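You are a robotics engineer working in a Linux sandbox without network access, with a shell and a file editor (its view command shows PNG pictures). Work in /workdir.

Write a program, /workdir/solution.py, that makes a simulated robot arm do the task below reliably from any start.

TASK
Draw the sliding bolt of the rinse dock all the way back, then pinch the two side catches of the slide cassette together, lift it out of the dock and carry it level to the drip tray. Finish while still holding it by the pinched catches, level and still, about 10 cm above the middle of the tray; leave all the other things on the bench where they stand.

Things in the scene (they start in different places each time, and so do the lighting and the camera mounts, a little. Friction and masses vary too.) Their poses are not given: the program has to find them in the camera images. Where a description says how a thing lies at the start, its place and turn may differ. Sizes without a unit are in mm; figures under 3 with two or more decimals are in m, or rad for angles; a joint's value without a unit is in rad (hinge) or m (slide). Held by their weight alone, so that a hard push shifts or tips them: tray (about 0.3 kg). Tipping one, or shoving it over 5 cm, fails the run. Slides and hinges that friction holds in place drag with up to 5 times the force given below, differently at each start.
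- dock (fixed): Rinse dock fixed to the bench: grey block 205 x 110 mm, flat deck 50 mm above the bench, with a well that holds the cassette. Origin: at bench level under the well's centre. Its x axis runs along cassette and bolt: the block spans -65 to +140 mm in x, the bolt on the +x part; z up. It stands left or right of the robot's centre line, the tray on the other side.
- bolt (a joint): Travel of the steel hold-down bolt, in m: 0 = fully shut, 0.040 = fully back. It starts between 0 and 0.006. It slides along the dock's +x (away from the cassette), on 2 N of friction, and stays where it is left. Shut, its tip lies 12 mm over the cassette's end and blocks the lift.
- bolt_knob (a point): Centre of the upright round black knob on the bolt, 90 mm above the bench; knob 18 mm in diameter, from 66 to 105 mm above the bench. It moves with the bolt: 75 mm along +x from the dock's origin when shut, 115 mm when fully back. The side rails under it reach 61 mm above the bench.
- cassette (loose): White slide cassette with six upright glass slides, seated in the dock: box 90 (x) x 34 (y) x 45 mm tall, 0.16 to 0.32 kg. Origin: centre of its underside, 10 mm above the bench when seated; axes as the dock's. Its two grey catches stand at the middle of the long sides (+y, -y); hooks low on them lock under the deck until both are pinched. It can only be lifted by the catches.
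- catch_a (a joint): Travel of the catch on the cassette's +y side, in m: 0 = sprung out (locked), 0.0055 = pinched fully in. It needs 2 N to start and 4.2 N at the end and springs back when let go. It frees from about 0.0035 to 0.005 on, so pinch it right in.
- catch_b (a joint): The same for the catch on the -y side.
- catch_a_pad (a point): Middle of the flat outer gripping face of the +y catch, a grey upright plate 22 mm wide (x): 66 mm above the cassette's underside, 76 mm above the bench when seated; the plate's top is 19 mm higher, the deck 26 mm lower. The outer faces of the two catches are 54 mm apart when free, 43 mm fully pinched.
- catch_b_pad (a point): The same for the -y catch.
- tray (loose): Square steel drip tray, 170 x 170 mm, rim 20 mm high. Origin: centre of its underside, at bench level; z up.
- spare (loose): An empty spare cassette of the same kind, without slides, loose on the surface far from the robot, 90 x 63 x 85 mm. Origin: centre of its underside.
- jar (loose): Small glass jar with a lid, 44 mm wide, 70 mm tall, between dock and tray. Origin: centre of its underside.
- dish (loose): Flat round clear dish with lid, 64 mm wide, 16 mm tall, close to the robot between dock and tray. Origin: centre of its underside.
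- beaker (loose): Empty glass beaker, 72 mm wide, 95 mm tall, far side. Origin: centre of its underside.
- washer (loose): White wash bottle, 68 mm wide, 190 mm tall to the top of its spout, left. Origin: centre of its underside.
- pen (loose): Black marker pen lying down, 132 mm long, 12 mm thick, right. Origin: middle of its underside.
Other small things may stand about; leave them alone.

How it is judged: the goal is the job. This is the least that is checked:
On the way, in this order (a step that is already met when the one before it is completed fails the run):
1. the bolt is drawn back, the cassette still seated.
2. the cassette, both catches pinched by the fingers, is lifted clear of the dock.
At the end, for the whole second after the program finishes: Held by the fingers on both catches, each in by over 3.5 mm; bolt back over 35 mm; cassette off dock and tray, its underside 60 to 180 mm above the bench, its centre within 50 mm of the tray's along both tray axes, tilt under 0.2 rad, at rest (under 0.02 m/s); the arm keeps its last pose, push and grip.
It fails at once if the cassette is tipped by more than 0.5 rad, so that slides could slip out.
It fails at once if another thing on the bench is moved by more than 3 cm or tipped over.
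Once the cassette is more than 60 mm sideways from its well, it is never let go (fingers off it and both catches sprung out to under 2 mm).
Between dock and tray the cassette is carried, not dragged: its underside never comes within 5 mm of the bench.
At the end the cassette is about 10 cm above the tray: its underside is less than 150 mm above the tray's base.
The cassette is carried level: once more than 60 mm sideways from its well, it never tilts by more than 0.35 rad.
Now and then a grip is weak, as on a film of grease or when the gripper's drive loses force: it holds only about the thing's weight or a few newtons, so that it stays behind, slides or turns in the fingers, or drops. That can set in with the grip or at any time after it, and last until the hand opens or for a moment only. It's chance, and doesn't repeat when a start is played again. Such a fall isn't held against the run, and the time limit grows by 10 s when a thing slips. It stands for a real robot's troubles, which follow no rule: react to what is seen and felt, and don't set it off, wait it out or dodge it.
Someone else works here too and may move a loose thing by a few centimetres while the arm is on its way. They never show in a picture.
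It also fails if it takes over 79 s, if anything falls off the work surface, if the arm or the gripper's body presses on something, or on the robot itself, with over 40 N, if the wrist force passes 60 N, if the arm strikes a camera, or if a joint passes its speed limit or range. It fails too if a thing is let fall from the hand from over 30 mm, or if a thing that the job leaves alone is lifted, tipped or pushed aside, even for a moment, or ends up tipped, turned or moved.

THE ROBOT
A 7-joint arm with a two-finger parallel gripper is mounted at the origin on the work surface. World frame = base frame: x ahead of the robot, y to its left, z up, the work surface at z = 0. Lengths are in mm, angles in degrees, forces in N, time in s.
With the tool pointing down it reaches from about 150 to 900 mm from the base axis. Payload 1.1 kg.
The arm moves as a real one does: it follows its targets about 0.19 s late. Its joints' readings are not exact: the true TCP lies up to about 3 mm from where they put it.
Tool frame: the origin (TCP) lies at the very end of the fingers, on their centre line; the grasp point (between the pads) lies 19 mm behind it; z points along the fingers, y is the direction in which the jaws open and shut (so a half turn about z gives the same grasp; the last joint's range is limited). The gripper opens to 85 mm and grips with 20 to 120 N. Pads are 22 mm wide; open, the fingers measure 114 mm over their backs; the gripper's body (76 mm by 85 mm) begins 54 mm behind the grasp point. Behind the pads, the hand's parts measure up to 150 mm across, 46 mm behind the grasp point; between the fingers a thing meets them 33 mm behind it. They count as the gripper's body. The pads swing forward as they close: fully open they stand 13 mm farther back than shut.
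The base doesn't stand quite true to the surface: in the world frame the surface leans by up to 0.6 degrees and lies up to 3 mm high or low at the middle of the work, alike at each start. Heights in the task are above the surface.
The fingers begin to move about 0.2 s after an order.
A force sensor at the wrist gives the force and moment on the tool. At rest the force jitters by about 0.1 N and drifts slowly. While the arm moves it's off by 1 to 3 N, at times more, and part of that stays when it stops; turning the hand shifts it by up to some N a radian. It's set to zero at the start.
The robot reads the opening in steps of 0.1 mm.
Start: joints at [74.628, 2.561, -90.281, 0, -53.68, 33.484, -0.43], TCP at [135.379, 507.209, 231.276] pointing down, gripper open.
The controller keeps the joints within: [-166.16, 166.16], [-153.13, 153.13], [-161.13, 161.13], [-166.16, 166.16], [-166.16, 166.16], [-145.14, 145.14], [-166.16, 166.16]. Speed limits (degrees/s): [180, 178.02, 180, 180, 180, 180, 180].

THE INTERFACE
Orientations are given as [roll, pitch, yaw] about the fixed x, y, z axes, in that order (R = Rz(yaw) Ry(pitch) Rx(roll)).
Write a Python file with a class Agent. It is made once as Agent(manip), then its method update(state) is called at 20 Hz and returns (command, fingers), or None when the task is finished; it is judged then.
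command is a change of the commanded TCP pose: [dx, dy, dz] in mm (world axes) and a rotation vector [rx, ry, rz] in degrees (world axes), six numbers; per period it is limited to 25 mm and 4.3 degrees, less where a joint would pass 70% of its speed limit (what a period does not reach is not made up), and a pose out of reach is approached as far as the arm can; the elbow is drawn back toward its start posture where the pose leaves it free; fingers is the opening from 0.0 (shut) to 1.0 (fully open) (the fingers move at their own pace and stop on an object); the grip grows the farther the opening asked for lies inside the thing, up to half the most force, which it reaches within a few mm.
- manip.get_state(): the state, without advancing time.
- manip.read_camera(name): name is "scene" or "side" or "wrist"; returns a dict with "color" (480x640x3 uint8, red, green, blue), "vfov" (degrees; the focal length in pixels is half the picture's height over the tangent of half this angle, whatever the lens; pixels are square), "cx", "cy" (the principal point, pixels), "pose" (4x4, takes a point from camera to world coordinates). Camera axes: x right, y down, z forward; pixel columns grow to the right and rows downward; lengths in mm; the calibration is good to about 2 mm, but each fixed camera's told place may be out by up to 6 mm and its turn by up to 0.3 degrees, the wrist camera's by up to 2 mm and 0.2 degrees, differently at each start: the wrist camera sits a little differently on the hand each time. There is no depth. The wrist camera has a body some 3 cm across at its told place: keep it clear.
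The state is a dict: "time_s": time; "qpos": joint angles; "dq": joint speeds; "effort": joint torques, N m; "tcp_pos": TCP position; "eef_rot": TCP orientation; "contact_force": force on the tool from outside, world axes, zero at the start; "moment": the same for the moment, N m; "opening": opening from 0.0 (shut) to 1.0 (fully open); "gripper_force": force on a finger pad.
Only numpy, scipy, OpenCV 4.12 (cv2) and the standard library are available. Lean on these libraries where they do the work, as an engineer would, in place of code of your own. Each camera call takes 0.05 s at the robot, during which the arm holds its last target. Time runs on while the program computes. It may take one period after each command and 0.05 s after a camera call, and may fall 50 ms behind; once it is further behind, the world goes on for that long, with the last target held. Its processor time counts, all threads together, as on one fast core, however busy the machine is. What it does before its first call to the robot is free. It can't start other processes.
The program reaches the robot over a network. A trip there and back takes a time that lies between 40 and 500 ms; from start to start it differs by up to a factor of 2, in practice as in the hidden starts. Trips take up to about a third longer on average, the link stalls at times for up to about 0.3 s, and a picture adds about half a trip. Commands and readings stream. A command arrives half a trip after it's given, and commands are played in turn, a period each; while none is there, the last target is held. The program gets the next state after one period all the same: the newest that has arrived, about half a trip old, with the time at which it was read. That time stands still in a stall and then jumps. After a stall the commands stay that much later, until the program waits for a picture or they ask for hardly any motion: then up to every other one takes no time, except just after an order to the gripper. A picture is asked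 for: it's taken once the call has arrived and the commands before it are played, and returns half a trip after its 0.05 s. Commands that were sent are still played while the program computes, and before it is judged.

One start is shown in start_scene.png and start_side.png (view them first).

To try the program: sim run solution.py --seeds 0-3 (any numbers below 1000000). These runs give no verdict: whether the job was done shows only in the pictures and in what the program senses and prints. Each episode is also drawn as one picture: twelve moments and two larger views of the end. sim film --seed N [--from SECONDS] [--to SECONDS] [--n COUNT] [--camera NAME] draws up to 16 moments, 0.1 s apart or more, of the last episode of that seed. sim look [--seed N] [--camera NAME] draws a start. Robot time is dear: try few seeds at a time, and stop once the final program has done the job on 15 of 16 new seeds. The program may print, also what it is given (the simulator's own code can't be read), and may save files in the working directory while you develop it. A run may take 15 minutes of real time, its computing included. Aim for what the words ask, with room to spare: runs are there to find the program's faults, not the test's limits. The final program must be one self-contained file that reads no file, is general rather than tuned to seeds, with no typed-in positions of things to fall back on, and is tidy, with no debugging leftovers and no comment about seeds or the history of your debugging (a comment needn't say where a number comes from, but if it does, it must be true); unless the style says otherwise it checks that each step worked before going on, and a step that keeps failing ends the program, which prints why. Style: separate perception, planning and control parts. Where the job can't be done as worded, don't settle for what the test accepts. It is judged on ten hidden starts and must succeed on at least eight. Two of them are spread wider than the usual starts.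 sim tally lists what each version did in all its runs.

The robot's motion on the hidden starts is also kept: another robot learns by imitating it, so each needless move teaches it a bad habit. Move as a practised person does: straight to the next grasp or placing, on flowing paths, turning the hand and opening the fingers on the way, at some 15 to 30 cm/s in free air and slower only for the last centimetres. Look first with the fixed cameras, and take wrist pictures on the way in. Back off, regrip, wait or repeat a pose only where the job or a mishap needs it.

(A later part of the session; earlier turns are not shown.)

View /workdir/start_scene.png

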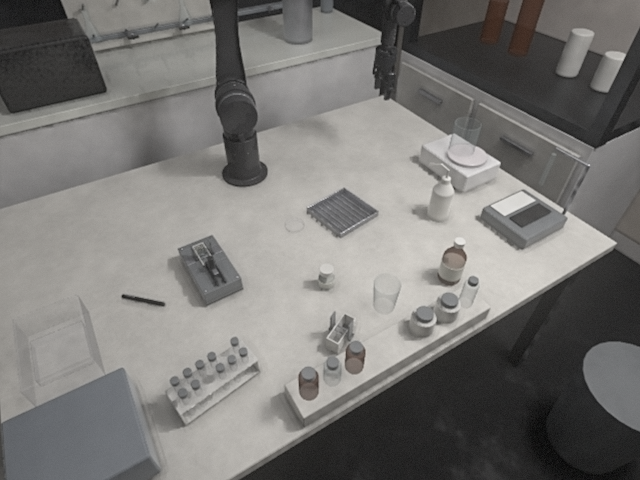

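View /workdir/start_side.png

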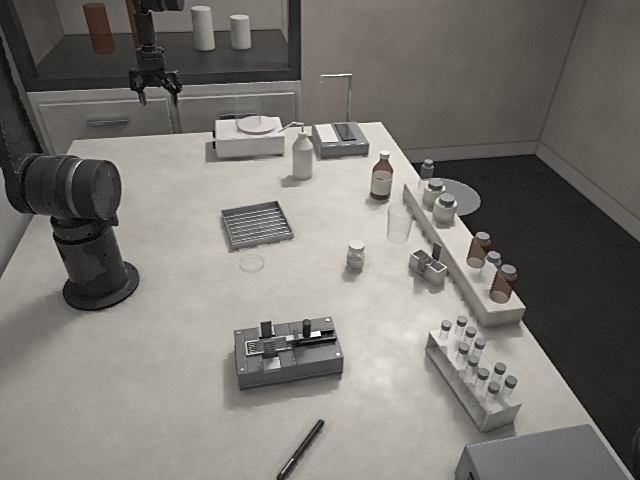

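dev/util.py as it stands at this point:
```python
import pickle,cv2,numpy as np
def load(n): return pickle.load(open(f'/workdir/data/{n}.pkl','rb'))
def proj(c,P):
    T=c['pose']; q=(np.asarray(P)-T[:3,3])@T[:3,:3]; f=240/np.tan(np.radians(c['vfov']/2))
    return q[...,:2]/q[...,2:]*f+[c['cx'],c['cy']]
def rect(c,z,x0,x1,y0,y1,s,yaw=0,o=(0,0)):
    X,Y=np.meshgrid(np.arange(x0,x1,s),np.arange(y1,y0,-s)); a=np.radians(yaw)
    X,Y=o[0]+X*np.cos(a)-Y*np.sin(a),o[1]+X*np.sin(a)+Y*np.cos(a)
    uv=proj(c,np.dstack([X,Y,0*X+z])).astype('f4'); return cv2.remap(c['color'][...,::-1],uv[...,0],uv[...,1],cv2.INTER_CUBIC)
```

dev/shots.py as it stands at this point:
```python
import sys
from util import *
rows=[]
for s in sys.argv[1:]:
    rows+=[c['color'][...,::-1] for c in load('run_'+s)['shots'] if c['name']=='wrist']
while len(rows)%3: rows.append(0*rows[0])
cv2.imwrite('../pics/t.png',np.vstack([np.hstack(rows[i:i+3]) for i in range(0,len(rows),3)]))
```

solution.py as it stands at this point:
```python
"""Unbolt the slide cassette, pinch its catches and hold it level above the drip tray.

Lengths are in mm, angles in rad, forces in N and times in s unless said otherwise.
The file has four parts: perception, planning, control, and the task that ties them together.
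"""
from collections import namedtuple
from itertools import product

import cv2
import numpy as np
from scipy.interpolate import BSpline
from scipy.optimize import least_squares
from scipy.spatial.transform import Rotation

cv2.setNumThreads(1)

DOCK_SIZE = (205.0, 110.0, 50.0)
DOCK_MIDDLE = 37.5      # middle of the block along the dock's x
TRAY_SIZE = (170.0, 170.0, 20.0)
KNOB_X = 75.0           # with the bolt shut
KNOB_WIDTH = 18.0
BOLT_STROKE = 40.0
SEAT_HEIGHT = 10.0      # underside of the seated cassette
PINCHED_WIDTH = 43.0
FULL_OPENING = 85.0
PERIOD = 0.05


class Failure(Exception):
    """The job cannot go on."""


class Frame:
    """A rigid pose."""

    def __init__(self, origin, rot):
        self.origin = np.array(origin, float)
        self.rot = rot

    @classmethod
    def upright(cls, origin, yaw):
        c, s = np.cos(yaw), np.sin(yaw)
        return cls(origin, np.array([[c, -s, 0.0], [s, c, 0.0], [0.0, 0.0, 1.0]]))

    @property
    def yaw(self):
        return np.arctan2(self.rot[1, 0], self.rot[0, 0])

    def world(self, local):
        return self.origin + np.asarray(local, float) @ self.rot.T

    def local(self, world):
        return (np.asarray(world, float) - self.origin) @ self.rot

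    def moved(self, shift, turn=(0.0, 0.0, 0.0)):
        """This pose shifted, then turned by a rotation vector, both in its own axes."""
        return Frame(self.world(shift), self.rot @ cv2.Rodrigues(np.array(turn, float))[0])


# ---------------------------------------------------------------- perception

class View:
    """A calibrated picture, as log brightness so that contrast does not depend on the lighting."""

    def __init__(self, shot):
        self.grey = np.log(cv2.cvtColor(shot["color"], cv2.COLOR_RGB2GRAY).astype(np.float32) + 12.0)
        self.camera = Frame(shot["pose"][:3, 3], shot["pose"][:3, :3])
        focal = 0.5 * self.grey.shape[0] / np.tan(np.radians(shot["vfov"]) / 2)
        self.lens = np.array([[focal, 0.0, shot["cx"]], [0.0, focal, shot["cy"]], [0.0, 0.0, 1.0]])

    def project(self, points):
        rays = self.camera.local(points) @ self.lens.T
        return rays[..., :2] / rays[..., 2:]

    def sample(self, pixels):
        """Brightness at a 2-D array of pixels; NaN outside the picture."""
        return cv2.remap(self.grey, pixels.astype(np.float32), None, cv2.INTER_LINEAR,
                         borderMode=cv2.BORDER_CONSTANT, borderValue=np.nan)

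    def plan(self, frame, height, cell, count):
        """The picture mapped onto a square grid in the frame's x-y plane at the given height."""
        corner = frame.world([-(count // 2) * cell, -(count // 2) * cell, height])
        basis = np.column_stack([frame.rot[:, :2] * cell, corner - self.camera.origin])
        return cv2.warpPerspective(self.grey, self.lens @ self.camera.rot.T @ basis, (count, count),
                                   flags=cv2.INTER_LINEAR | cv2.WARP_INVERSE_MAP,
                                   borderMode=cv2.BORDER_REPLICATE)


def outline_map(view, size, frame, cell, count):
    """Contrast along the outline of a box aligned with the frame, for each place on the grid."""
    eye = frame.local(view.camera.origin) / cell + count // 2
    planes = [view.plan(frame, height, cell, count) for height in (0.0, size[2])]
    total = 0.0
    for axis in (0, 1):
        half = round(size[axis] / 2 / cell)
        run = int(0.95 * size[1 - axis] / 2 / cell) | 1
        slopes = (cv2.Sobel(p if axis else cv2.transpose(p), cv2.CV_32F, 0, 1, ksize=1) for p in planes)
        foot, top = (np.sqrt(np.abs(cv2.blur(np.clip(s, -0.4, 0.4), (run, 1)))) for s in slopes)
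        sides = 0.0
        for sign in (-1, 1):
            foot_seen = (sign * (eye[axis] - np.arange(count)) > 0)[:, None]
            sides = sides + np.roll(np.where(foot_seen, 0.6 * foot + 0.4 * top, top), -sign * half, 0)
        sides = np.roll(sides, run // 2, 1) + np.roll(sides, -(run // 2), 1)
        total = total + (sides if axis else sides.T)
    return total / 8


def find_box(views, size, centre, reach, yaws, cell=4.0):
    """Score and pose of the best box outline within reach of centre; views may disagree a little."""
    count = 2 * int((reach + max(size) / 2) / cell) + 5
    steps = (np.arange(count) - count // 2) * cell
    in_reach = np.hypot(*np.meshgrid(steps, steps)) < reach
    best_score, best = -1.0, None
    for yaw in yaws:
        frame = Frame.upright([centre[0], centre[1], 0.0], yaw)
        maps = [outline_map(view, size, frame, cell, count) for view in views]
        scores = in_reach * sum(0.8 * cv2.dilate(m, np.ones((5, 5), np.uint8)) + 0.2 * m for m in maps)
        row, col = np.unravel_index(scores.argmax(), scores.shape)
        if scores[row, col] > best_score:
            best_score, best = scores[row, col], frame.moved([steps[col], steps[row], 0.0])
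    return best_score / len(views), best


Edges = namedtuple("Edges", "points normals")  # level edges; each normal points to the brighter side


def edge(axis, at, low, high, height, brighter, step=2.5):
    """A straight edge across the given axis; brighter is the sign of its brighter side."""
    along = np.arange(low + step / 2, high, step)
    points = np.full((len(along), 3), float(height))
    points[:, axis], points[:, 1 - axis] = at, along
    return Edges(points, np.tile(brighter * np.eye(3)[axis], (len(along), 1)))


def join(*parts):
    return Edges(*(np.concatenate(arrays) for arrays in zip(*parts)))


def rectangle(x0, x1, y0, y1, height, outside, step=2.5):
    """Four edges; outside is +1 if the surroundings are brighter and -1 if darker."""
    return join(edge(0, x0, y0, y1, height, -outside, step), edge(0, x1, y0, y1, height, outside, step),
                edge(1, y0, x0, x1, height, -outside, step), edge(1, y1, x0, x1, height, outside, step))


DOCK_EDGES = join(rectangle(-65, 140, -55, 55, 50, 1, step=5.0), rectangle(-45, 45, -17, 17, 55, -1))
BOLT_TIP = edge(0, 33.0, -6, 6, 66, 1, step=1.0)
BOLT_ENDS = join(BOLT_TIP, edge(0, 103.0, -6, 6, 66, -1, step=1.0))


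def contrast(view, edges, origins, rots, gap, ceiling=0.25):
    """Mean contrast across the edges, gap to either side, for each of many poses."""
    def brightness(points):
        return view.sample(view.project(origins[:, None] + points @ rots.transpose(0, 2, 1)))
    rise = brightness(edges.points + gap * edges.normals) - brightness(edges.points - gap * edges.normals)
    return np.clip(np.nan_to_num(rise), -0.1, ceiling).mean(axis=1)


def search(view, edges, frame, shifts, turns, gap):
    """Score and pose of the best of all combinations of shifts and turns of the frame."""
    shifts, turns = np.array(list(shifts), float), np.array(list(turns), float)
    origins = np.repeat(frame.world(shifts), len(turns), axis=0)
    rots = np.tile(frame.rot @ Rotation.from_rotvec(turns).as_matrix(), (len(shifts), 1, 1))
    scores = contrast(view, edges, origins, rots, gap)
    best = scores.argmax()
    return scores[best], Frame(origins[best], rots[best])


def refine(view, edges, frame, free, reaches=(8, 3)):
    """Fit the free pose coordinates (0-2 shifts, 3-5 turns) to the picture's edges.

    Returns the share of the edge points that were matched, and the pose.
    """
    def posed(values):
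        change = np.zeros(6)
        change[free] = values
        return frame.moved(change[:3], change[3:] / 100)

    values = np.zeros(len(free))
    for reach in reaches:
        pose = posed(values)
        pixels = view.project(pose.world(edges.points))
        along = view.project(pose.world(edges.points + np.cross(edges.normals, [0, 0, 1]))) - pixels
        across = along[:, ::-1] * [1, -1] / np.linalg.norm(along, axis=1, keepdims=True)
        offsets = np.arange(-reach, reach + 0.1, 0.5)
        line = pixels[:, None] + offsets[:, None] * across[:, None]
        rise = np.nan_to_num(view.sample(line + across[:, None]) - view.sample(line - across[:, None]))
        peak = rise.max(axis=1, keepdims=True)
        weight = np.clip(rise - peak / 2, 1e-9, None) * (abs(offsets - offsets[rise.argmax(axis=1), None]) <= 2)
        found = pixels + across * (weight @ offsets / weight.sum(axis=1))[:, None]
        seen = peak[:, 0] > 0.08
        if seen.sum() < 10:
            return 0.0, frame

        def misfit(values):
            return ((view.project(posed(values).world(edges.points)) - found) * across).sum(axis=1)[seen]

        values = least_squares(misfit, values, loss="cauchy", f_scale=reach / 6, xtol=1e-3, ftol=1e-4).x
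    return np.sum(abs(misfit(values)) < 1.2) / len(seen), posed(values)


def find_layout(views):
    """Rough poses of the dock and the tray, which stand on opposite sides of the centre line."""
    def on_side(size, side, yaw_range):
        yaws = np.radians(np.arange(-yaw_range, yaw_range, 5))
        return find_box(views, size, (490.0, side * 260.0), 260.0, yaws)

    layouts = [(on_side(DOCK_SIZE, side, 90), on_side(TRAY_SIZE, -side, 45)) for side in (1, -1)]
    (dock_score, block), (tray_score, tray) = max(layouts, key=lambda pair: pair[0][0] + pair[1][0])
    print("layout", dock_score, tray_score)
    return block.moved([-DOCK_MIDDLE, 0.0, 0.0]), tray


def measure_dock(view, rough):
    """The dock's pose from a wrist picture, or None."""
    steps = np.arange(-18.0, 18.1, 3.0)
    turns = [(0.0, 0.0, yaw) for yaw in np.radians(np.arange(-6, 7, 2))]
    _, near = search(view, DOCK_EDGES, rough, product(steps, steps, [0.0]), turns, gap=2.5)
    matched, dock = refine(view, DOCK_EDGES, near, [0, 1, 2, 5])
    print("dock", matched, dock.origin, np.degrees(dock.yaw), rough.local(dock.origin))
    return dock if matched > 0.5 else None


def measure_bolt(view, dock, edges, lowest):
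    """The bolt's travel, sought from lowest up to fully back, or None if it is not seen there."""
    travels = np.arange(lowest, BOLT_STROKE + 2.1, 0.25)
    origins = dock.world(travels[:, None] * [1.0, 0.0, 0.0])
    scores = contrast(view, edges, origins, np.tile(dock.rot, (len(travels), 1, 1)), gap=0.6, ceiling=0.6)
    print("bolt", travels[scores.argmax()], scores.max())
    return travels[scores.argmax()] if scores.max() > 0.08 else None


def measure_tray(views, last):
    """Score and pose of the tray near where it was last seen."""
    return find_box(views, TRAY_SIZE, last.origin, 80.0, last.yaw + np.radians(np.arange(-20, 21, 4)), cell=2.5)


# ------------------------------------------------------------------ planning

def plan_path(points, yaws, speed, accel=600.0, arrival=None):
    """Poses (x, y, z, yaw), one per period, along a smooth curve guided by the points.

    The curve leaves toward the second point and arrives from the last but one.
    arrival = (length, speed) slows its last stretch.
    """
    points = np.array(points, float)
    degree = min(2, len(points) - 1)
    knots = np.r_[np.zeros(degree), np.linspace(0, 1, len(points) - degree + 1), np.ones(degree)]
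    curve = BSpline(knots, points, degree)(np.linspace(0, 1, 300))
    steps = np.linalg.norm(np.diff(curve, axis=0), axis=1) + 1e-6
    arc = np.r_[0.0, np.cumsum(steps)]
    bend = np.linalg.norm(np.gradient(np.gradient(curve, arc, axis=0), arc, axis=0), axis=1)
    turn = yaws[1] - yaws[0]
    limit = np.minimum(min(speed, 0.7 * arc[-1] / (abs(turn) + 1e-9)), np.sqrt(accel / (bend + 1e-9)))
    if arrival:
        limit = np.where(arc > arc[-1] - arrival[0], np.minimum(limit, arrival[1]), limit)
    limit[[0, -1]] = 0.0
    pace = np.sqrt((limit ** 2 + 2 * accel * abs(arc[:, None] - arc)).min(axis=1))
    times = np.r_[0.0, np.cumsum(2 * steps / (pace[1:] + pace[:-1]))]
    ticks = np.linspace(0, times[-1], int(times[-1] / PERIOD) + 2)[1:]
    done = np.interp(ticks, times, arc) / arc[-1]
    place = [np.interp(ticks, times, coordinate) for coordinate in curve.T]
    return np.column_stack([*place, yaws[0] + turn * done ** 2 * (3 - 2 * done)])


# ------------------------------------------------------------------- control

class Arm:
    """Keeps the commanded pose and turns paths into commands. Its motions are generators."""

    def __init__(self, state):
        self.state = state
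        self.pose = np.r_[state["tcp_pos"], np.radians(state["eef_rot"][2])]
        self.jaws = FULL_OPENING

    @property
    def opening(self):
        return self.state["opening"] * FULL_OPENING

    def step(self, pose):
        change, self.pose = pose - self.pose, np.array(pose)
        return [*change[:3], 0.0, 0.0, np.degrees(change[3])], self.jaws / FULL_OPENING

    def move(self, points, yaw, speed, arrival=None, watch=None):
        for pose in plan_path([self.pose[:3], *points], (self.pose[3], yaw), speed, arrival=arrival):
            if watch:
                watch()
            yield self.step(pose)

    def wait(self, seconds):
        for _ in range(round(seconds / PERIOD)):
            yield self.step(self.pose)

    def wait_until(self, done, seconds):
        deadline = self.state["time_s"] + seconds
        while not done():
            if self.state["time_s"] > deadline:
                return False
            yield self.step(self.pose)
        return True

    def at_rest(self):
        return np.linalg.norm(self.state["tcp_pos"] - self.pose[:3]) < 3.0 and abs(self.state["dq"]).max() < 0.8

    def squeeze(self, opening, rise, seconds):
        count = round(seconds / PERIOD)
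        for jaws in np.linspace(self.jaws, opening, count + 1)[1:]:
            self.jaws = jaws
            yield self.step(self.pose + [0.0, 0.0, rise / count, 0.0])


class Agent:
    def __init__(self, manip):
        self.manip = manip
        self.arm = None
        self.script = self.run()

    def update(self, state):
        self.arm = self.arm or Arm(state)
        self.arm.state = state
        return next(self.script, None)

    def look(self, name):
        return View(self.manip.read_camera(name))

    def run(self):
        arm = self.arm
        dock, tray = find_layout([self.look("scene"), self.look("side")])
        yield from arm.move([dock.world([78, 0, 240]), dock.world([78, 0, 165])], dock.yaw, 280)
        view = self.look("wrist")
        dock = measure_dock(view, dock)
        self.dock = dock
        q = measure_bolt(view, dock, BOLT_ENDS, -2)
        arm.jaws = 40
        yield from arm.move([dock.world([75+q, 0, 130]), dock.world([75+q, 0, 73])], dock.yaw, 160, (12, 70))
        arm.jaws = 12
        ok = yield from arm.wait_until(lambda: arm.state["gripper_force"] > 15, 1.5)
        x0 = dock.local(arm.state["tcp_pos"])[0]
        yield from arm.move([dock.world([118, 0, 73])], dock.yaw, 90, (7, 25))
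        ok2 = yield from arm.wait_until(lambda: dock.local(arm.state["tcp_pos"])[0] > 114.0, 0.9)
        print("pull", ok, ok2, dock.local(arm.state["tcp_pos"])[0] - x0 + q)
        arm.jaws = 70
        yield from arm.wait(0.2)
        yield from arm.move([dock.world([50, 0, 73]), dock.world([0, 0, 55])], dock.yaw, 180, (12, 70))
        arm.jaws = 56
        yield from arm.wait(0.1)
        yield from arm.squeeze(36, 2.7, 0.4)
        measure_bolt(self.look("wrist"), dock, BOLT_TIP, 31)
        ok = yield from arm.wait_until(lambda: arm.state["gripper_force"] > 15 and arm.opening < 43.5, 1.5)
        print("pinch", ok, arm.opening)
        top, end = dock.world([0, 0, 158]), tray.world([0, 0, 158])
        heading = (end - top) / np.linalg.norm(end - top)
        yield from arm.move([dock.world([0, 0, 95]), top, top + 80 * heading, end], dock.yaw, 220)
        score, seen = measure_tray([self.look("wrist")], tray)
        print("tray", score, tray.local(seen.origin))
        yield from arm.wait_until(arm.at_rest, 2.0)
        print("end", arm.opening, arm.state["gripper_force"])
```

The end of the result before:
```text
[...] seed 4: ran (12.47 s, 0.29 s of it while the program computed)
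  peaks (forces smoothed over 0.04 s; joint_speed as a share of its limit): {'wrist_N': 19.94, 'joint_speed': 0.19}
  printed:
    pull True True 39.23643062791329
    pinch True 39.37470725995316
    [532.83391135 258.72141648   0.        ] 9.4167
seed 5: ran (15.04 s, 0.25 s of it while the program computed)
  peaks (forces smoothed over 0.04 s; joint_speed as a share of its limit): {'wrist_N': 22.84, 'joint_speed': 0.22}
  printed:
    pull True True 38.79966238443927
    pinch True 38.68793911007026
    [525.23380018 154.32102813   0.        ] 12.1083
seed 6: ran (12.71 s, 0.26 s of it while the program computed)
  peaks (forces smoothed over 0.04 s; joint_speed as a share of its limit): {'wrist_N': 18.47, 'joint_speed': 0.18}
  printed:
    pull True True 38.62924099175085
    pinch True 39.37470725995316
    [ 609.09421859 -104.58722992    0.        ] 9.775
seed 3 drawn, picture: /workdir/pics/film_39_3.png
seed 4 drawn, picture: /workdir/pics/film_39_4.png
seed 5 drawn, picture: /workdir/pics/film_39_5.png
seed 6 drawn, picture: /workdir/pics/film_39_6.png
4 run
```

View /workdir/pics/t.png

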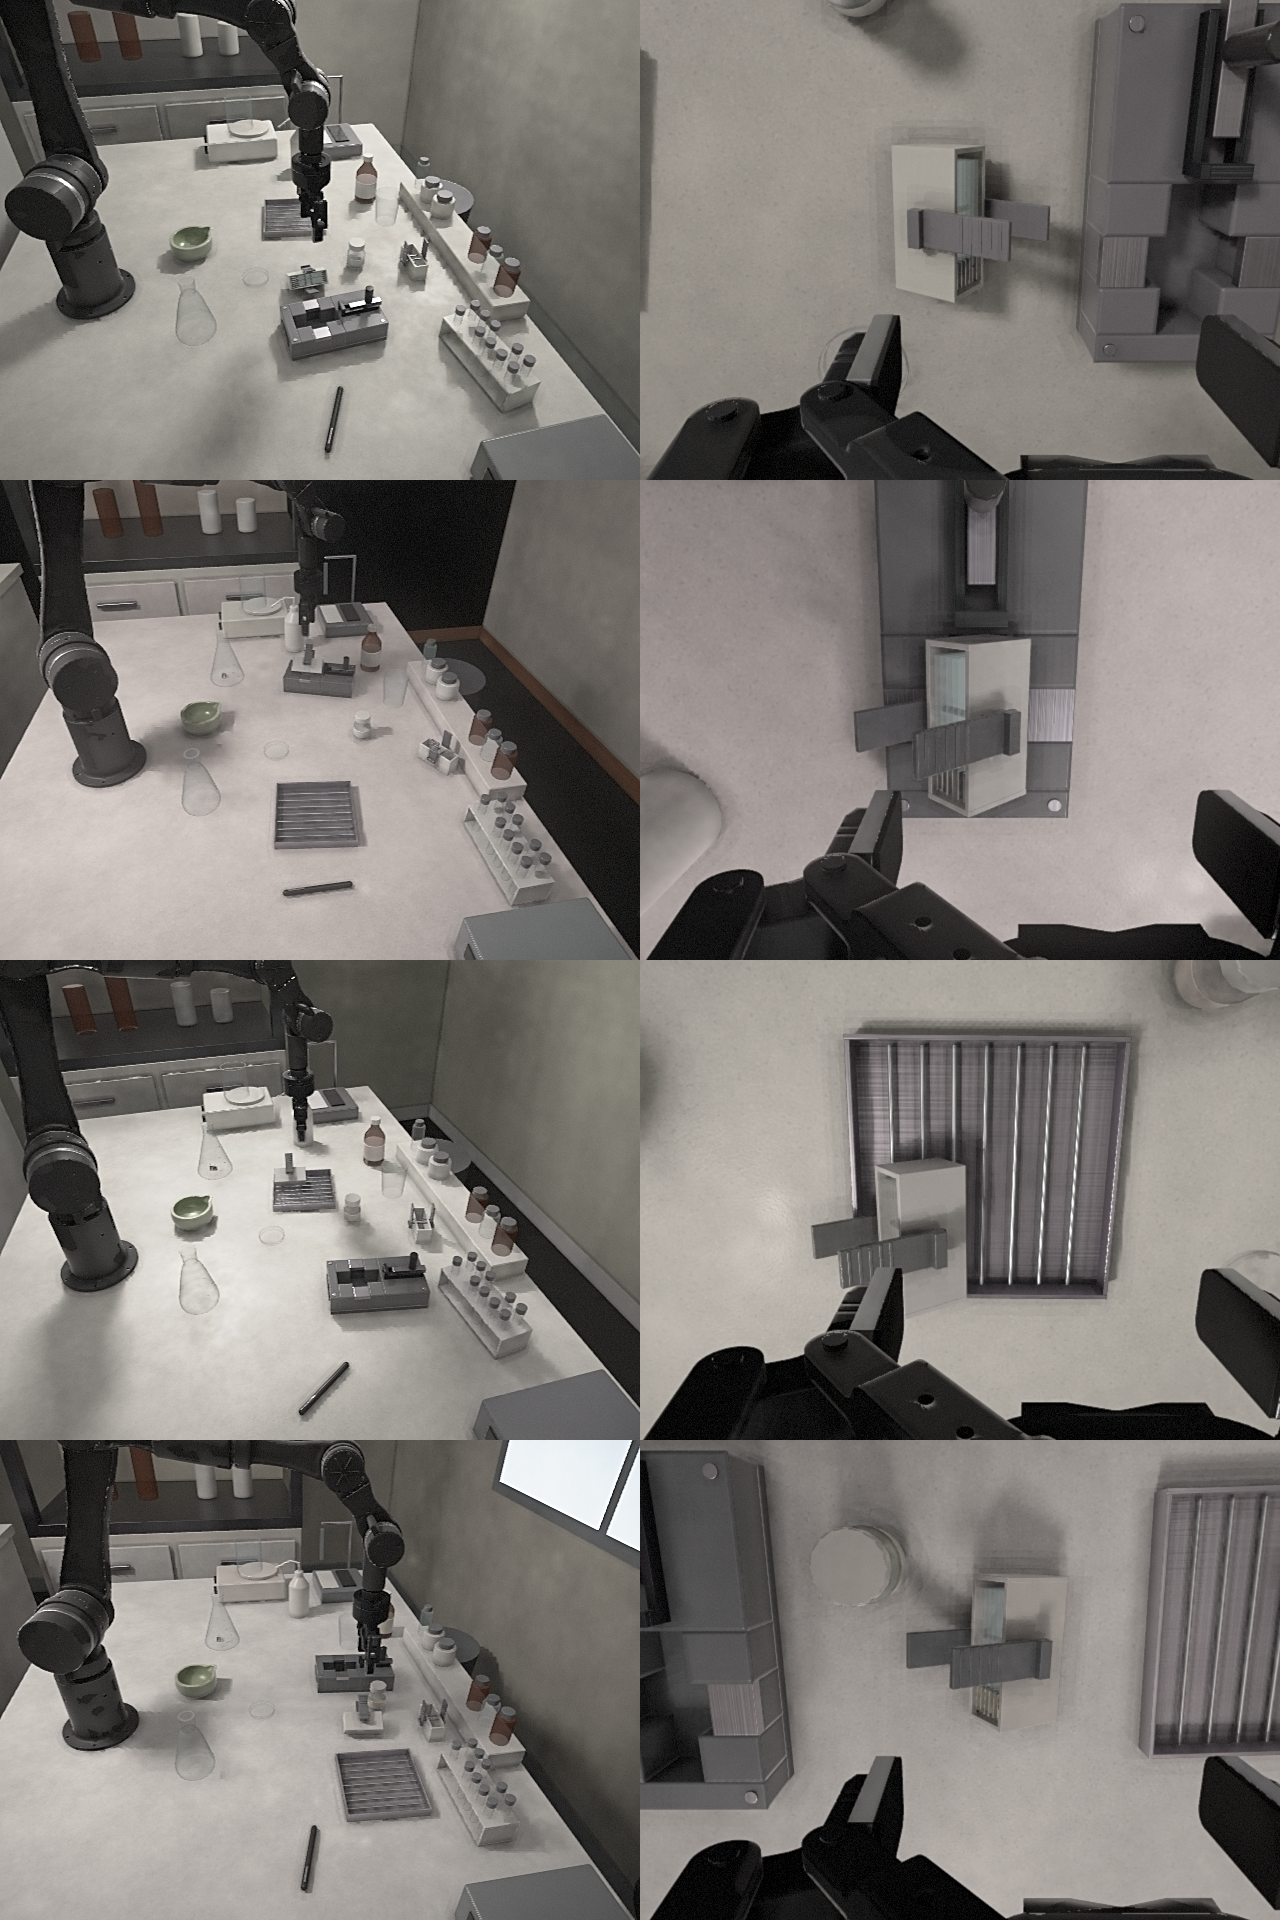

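```bash
cd /workdir; cat > solution.py <<'E'
"""Unbolt the slide cassette, pinch its catches and hold it level above the drip tray.

Lengths are in mm, angles in rad, forces in N and times in s unless said otherwise.
The parts are perception (edge models matched to pictures), planning (smooth timed paths),
control (command streaming and force checks) and the task that ties them together.
"""
from collections import namedtuple
from itertools import product

import cv2
import numpy as np
from scipy.interpolate import BSpline
from scipy.optimize import least_squares
from scipy.spatial.transform import Rotation

cv2.setNumThreads(1)

PERIOD = 0.05
FULL_OPENING = 85.0
DOCK_SIZE = (205.0, 110.0, 50.0)
DOCK_MIDDLE = 37.5      # middle of the block along the dock's x
SEAT_HEIGHT = 10.0      # underside of the seated cassette
KNOB_X = 75.0           # with the bolt shut
BOLT_STROKE = 40.0
TRAY_SIZE = (170.0, 170.0, 20.0)
TRAY_FLOOR = 5.0


class Mishap(Exception):
    """A step went wrong; the hand may open and try again."""


class Failure(Exception):
    """The job cannot go on."""


class Frame:
    """A rigid pose."""

    def __init__(self, origin, rot):
        self.origin = np.array(origin, float)
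        self.rot = rot

    @classmethod
    def upright(cls, origin, yaw):
        return cls(origin, Rotation.from_euler("z", yaw).as_matrix())

    @property
    def yaw(self):
        return np.arctan2(self.rot[1, 0], self.rot[0, 0])

    @property
    def tilt(self):
        return np.arccos(min(1.0, self.rot[2, 2]))

    def world(self, local):
        return self.origin + np.asarray(local, float) @ self.rot.T

    def local(self, world):
        return (np.asarray(world, float) - self.origin) @ self.rot

    def moved(self, shift, turn=(0.0, 0.0, 0.0)):
        """This pose shifted, then turned by a rotation vector, both in its own axes."""
        return Frame(self.world(shift), self.rot @ cv2.Rodrigues(np.array(turn, float))[0])

    def carried(self, before, after):
        """Where this pose ends up when fixed to a frame that moves from before to after."""
        return Frame(after.world(before.local(self.origin)), after.rot @ before.rot.T @ self.rot)


# ---------------------------------------------------------------- perception

class View:
    """A calibrated picture, as log brightness so that contrast depends little on the lighting."""

    def __init__(self, shot):
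        self.grey = np.log(cv2.cvtColor(shot["color"], cv2.COLOR_RGB2GRAY).astype(np.float32) + 12.0)
        self.camera = Frame(shot["pose"][:3, 3], shot["pose"][:3, :3])
        focal = 0.5 * self.grey.shape[0] / np.tan(np.radians(shot["vfov"]) / 2)
        self.lens = np.array([[focal, 0.0, shot["cx"]], [0.0, focal, shot["cy"]], [0.0, 0.0, 1.0]])

    def project(self, points):
        rays = self.camera.local(points) @ self.lens.T
        return rays[..., :2] / rays[..., 2:]

    def sample(self, pixels):
        """Brightness at a 2-D array of pixels; NaN outside the picture."""
        return cv2.remap(self.grey, pixels.astype(np.float32), None, cv2.INTER_LINEAR,
                         borderMode=cv2.BORDER_CONSTANT, borderValue=np.nan)

    def from_above(self, frame, height, cell, count):
        """The picture mapped onto a square grid about the frame's z axis, at the given height."""
        corner = frame.world([-(count // 2) * cell, -(count // 2) * cell, height])
        basis = np.column_stack([frame.rot[:, :2] * cell, corner - self.camera.origin])
        return cv2.warpPerspective(self.grey, self.lens @ self.camera.rot.T @ basis, (count, count),
                                   flags=cv2.INTER_LINEAR | cv2.WARP_INVERSE_MAP,
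                                   borderMode=cv2.BORDER_CONSTANT, borderValue=np.nan)

    def blank_out(self, frame, boxes):
        """Mark as unknown whatever the boxes (x, y and z ranges in the frame) cover."""
        for box in boxes:
            corners = self.project(frame.world(list(product(*box))))
            cv2.fillConvexPoly(self.grey, cv2.convexHull(corners.astype(np.int32)), np.nan)


def outline_map(view, size, frame, cell, count):
    """Contrast along the outline of a box aligned with the frame, for each place on the grid."""
    eye = frame.local(view.camera.origin) / cell + count // 2
    planes = [view.from_above(frame, height, cell, count) for height in (0.0, size[2])]
    total = 0.0
    for axis in (0, 1):
        half = round(size[axis] / 2 / cell)
        run = int(0.95 * size[1 - axis] / 2 / cell) | 1
        slopes = (cv2.Sobel(p if axis else cv2.transpose(p), cv2.CV_32F, 0, 1, ksize=1) for p in planes)
        foot, top = (np.sqrt(abs(cv2.blur(cv2.patchNaNs(s.clip(-0.4, 0.4)), (run, 1)))) for s in slopes)
        sides = 0.0
        for sign in (-1, 1):
            foot_seen = (sign * (eye[axis] - np.arange(count)) > 0)[:, None]
            sides = sides + np.roll(np.where(foot_seen, 0.6 * foot + 0.4 * top, top), -sign * half, 0)
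        sides = np.roll(sides, run // 2, 1) + np.roll(sides, -(run // 2), 1)
        total = total + (sides if axis else sides.T)
    return total / 8


def find_box(views, size, centre, reach, yaws, cell, slack):
    """Score and pose of the best box outline near centre; the views may be off by slack cells."""
    count = 2 * (int((reach + max(size) / 2) / cell) + slack) + 1
    steps = (np.arange(count) - count // 2) * cell
    in_reach = np.hypot(*np.meshgrid(steps, steps)) < reach
    spread = np.ones((2 * slack + 1, 2 * slack + 1), np.uint8)
    best_score, best = -1.0, None
    for yaw in yaws:
        frame = Frame.upright([centre[0], centre[1], 0.0], yaw)
        maps = [outline_map(view, size, frame, cell, count) for view in views]
        scores = in_reach * sum(0.8 * cv2.dilate(m, spread) + 0.2 * m for m in maps)
        row, col = np.unravel_index(scores.argmax(), scores.shape)
        if scores[row, col] > best_score:
            best_score, best = scores[row, col], frame.moved([steps[col], steps[row], 0.0])
    return best_score / len(views), best


Edges = namedtuple("Edges", "points normals")  # level edges; each normal points to the brighter side


def edge(axis, at, low, high, height, brighter, step):
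    """A straight edge across the given axis; brighter is the sign of its brighter side."""
    along = np.arange(low + step / 2, high, step)
    points = np.full((len(along), 3), float(height))
    points[:, axis], points[:, 1 - axis] = at, along
    return Edges(points, np.tile(brighter * np.eye(3)[axis], (len(along), 1)))


def join(*parts):
    return Edges(*(np.concatenate(arrays) for arrays in zip(*parts)))


def rectangle(x0, x1, y0, y1, height, outside, step):
    """Four edges; outside is +1 if the surroundings are brighter and -1 if darker."""
    return join(edge(0, x0, y0, y1, height, -outside, step), edge(0, x1, y0, y1, height, outside, step),
                edge(1, y0, x0, x1, height, -outside, step), edge(1, y1, x0, x1, height, outside, step))


# The grey deck against the bench, and the seated cassette's white rim against the deck.
DOCK_EDGES = join(rectangle(-65, 140, -55, 55, 50, 1, 5.0), rectangle(-45, 45, -17, 17, 55, -1, 2.5))
# The ends of the shut bolt, in the dock's frame.
BOLT_TIP = edge(0, 33, -6, 6, 66, 1, 1.0)
BOLT_ENDS = join(BOLT_TIP, edge(0, 103, -6, 6, 66, -1, 1.0))
# The inside of the cassette's rim, which stands out whatever is behind the cassette.
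RIM_EDGES = join(edge(0, -42, -13, 13, 45, -1, 2.0), edge(0, 42, -13, 13, 45, 1, 2.0),
                 edge(1, -14, -40, 40, 45, -1, 5.0), edge(1, 14, -40, 40, 45, 1, 5.0))
# The held cassette, the fingers and the knuckles, in the cassette's frame.
HELD_BOXES = (((-48, 48), (-20, 20), (0, 47)), ((-15, 15), (-38, 38), (15, 90)),
              ((-22, 22), (-75, 75), (80, 125)))


def search(view, edges, frame, shifts, turns, gap, ceiling=0.25):
    """Of all shifts and turns of the frame, the one with most contrast across the edges: score, pose."""
    origins = frame.world(list(shifts))
    best_score, best = -np.inf, None
    for rot in frame.rot @ Rotation.from_rotvec(list(turns)).as_matrix():
        bright, dark = (view.sample(view.project(origins[:, None] + (edges.points + side * edges.normals) @ rot.T))
                        for side in (gap, -gap))
        scores = np.nan_to_num(bright - dark).clip(-0.1, ceiling).mean(axis=1)
        if scores.max() > best_score:
            best_score, best = scores.max(), Frame(origins[scores.argmax()], rot)
    return best_score, best


def locate_edges(view, edges, frame, reach):
    """For each edge point: the pixel of the strongest edge within reach, its normal, and if it is clear."""
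    pixels = view.project(frame.world(edges.points))
    along = view.project(frame.world(edges.points + np.cross(edges.normals, [0, 0, 1]))) - pixels
    across = along[:, ::-1] * [1, -1] / np.linalg.norm(along, axis=1, keepdims=True)
    offsets = np.arange(-reach, reach + 0.1, 0.5)
    line = pixels[:, None] + offsets[:, None] * across[:, None]
    rise = np.nan_to_num(view.sample(line + across[:, None]) - view.sample(line - across[:, None]))
    peak = rise.max(axis=1, keepdims=True)
    weight = (rise - peak / 2).clip(1e-9) * (abs(offsets - offsets[rise.argmax(axis=1), None]) <= 2)
    return pixels + across * (weight @ offsets / weight.sum(axis=1))[:, None], across, peak[:, 0] > 0.06


def refine(view, edges, frame, free, reaches):
    """Fit the free coordinates (0-2 shifts, 3-5 turns) to the picture: share of points matched, pose."""
    def posed(values):
        change = np.zeros(6)
        change[free] = values
        return frame.moved(change[:3], change[3:] / 100)

    def misfit(values, found, across, clear):
        return ((view.project(posed(values).world(edges.points)) - found) * across).sum(axis=1)[clear]

    values = np.zeros(len(free))
    for reach in reaches:
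        located = locate_edges(view, edges, posed(values), reach)
        if located[2].sum() < 10:
            return 0.0, frame
        fit = least_squares(misfit, values, args=located, loss="cauchy", f_scale=reach / 6, xtol=1e-3, ftol=1e-4)
        values = fit.x
    return np.sum(abs(fit.fun) < 1.2) / len(edges.points), posed(values)


def turns_about(axis, limit, step):
    """Rotation vectors about one axis, from -limit to limit degrees."""
    return np.radians(np.arange(-limit, limit + step / 2, step))[:, None] * np.eye(3)[axis]


def find_layout(views):
    """Rough poses of the dock and the tray, which stand on opposite sides of the centre line.

    The dock's bolt end is taken to be the one farther from the robot.
    """
    def on_side(size, side, yaw_limit):
        yaws = np.radians(np.arange(-yaw_limit, yaw_limit, 5))
        return find_box(views, size, (490.0, side * 270.0), 270.0, yaws, cell=4.0, slack=2)

    layouts = [(on_side(DOCK_SIZE, side, 90), on_side(TRAY_SIZE, -side, 45)) for side in (1, -1)]
    (dock_score, block), (tray_score, tray) = max(layouts, key=lambda pair: pair[0][0] + pair[1][0])
    if min(dock_score, tray_score) < 0.3:
        return None
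    return block.moved([-DOCK_MIDDLE, 0.0, 0.0]), tray


def measure_dock(view, rough):
    """The dock's pose from a wrist picture, or None."""
    steps = np.arange(-21.0, 21.1, 3.0)
    _, near = search(view, DOCK_EDGES, rough, product(steps, steps, [0.0]), turns_about(2, 6, 2), gap=2.5)
    matched, dock = refine(view, DOCK_EDGES, near, [0, 1, 2, 5], reaches=(8, 3))
    return dock if matched > 0.55 else None


def measure_bolt(view, dock, edges, lowest):
    """The bolt's travel, sought from lowest up to fully back, or None if it is not seen there."""
    shifts = product(np.arange(lowest, BOLT_STROKE + 2.1, 0.25), [0.0], [0.0])
    score, bolt = search(view, edges, dock, shifts, [np.zeros(3)], gap=0.6, ceiling=0.8)
    return dock.local(bolt.origin)[0] if score > 0.08 else None


def measure_held(view, expected):
    """The pose of the held cassette, which may have slid or swung between the pads, or None."""
    shifts = product(np.arange(-16.0, 16.1, 2.0), [-1.5, 0.0, 1.5], np.arange(-32.0, 4.1, 3.0))
    _, near = search(view, RIM_EDGES, expected, shifts, turns_about(1, 15, 5), gap=1.2)
    matched, cassette = refine(view, RIM_EDGES, near, [0, 1, 2, 4, 5], reaches=(5, 3))
    return cassette if matched > 0.45 else None


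def find_standing(view, spot, heights):
    """The pose of the cassette if it stands upright near the spot at about one of the heights."""
    steps = np.arange(-60.0, 60.1, 2.0)
    fits = []
    for height in heights:
        _, near = search(view, RIM_EDGES, spot, product(steps, steps, [height]), turns_about(2, 28, 4), gap=1.5)
        fits.append(refine(view, RIM_EDGES, near, [0, 1, 2, 5], reaches=(4, 2)))
    matched, cassette = max(fits, key=lambda fit: fit[0])
    return cassette if matched > 0.65 else None


def measure_tray(views, last, slack):
    """The tray's pose near where it was last seen, or None."""
    yaws = last.yaw + np.radians(np.arange(-21, 22, 3))
    score, tray = find_box(views, TRAY_SIZE, last.origin, 75.0, yaws, cell=2.5, slack=slack)
    return tray if score > 0.28 else None
E
cd dev; cat > t6.py <<'E'
import sys,time; sys.path.insert(0,'/workdir')
from util import *
import solution as so
from solution import *
np.set_printoptions(precision=1,suppress=True)
for n in ('refine','find_box'):
    def w(f):
        def g(*a,**k):
            r=f(*a,**k); L.append(round(float(r[0]),2)); return r
        return g
    setattr(so,n,w(getattr(so,n)))
L=[]
ims=[]; rng=np.random.default_rng(0)
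for s in range(1,11):
    d=load(f'run_{s}'); S=d['shots']; W=[c for c in S if c['name']=='wrist']; dock=Frame.upright(*d['dock']); _,tray=find_layout([View(c) for c in S[:2]]); L.clear()
    v=View(W[-1]); ref=View(W[3 if s<3 else 1]); ex=dock.moved([0,0,10]).carried(ref.camera,v.camera)
    t0=time.process_time(); h=measure_held(v,ex); t1=time.process_time()
    v.blank_out(ex,HELD_BOXES); t=measure_tray([v],tray,0); t2=time.process_time()
    print(s,L,h and (ex.local(h.origin),round(h.tilt,3)),tray.local(t.origin),'%.2f %.2f'%(t1-t0,t2-t1),max(np.linalg.norm(measure_tray([v],tray.moved([*rng.uniform(-30,30,2),0],[0,0,rng.uniform(-.1,.1)]),0).origin-t.origin) for _ in range(6)))
    im=W[-1]['color'][...,::-1].copy(); im[np.isnan(v.grey),1]+=40
    cv2.polylines(im,[v.project(t.world([[85,85,20],[85,-85,20],[-85,-85,20],[-85,85,20]])).round().astype('i4')],True,(0,0,255))
    if h:
        for p in v.project(h.world(RIM_EDGES.points)): cv2.circle(im,tuple(p.round().astype(int)),1,(255,0,0),-1)
    ims.append(im)
ims=ims[1:]
cv2.imwrite('../pics/t.png',np.vstack([np.hstack(ims[i:i+3]) for i in (0,3,6)]))
for s in range(3,7):
    L.clear(); d=load(f'drop_{s}'); c=d['shots'][-1]; t0=time.process_time(); r=find_standing(View(c),Frame.upright([*c['st']['tcp_pos'][:2],0],d['dock'][1]),(3,10,30,50)); print('toppled',s,L,r,time.process_time()-t0)
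for s in (1,2,18):
    L.clear(); d=load(f'hover_{s}'); c=d['shots'][0]; r=find_standing(View(c),Frame.upright(*d['dock']),(3,10,30,50)); print('seated',s,L,r and r.origin)
E
python3 t6.py
```

View /workdir/pics/t.png

```text
1 [0.72, 0.33, 0.34, 0.33, 0.33, 0.33, 0.32, 0.34] (array([-14.1,   0.7, -11.1]), np.float64(0.291)) [-4.9  2.8  0. ] 0.04 0.01 12.670733932192661
2 [0.72, 0.37, 0.35, 0.35, 0.37, 0.36, 0.37, 0.35] (array([  8.4,  -0.6, -24. ]), np.float64(0.226)) [ 10. -20.   0.] 0.03 0.01 15.699189378442604
3 [0.76, 0.33, 0.32, 0.33, 0.33, 0.32, 0.33, 0.33] (array([ 0.4,  0.4, -2.7]), np.float64(0.002)) [-21.   28.6   0. ] 0.03 0.01 4.133526882323051
4 [0.71, 0.35, 0.33, 0.35, 0.34, 0.33, 0.33, 0.34] (array([  6.2,  -0.9, -29.1]), np.float64(0.192)) [-2.4  2.6  0. ] 0.03 0.01 4.819143794892935
5 [0.67, 0.39, 0.39, 0.39, 0.38, 0.38, 0.38, 0.39] (array([ 0.9,  0.7, -1.7]), np.float64(0.012)) [ 2.5 -2.5  0. ] 0.03 0.01 2.4754698782942213
6 [0.66, 0.33, 0.35, 0.32, 0.33, 0.32, 0.35, 0.32] (array([-16.2,  -0.8, -13.3]), np.float64(0.324)) [ 7.5 -2.5  0. ] 0.03 0.01 20.693160669238527
7 [0.83, 0.4, 0.4, 0.4, 0.4, 0.4, 0.4, 0.4] (array([ 0.3,  1.2, -2.8]), np.float64(0.004)) [ 0.3 -5.   0. ] 0.03 0.01 2.434032220692107
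8 [0.76, 0.37, 0.38, 0.36, 0.38, 0.38, 0.36, 0.38] (array([  5.1,  -0.7, -30.4]), np.float64(0.18)) [ 3.6 27.7  0. ] 0.03 0.01 2.1816739650015893
9 [0.47, 0.34, 0.32, 0.32, 0.34, 0.34, 0.34, 0.35] (array([ 19.7,  -1.5, -31.9]), np.float64(0.181)) [-12.5 -17.5   0. ] 0.03 0.01 2.346932305352927
10 [0.83, 0.36, 0.37, 0.36, 0.36, 0.36, 0.36, 0.37] (array([-0. ,  2.2, -2. ]), np.float64(0.002)) [-2.6 -2.4  0. ] 0.03 0.01 6.361496208220306
toppled 3 [0.57, 0.47, 0.55, 0.6] None 1.2154146830000006
toppled 4 [0.78, 0.78, 0.93, 0.5] <solution.Frame object at 0x7ffa6fea76b0> 1.221887421
toppled 5 [0.72, 0.64, 0.74, 0.74] <solution.Frame object at 0x7ffa6fea7ad0> 1.1794180829999998
toppled 6 [0.34, 0.34, 0.36, 0.31] None 1.1487455449999988
seated 1 [0.83, 0.83, 0.6, 0.67] [ 560.2 -214.4    8.5]
seated 2 [0.83, 0.66, 0.59, 0.66] [580.5 200.8   9.3]
seated 18 [0.86, 0.86, 0.67, 0.72] [ 486.  -230.8    8.5]
```

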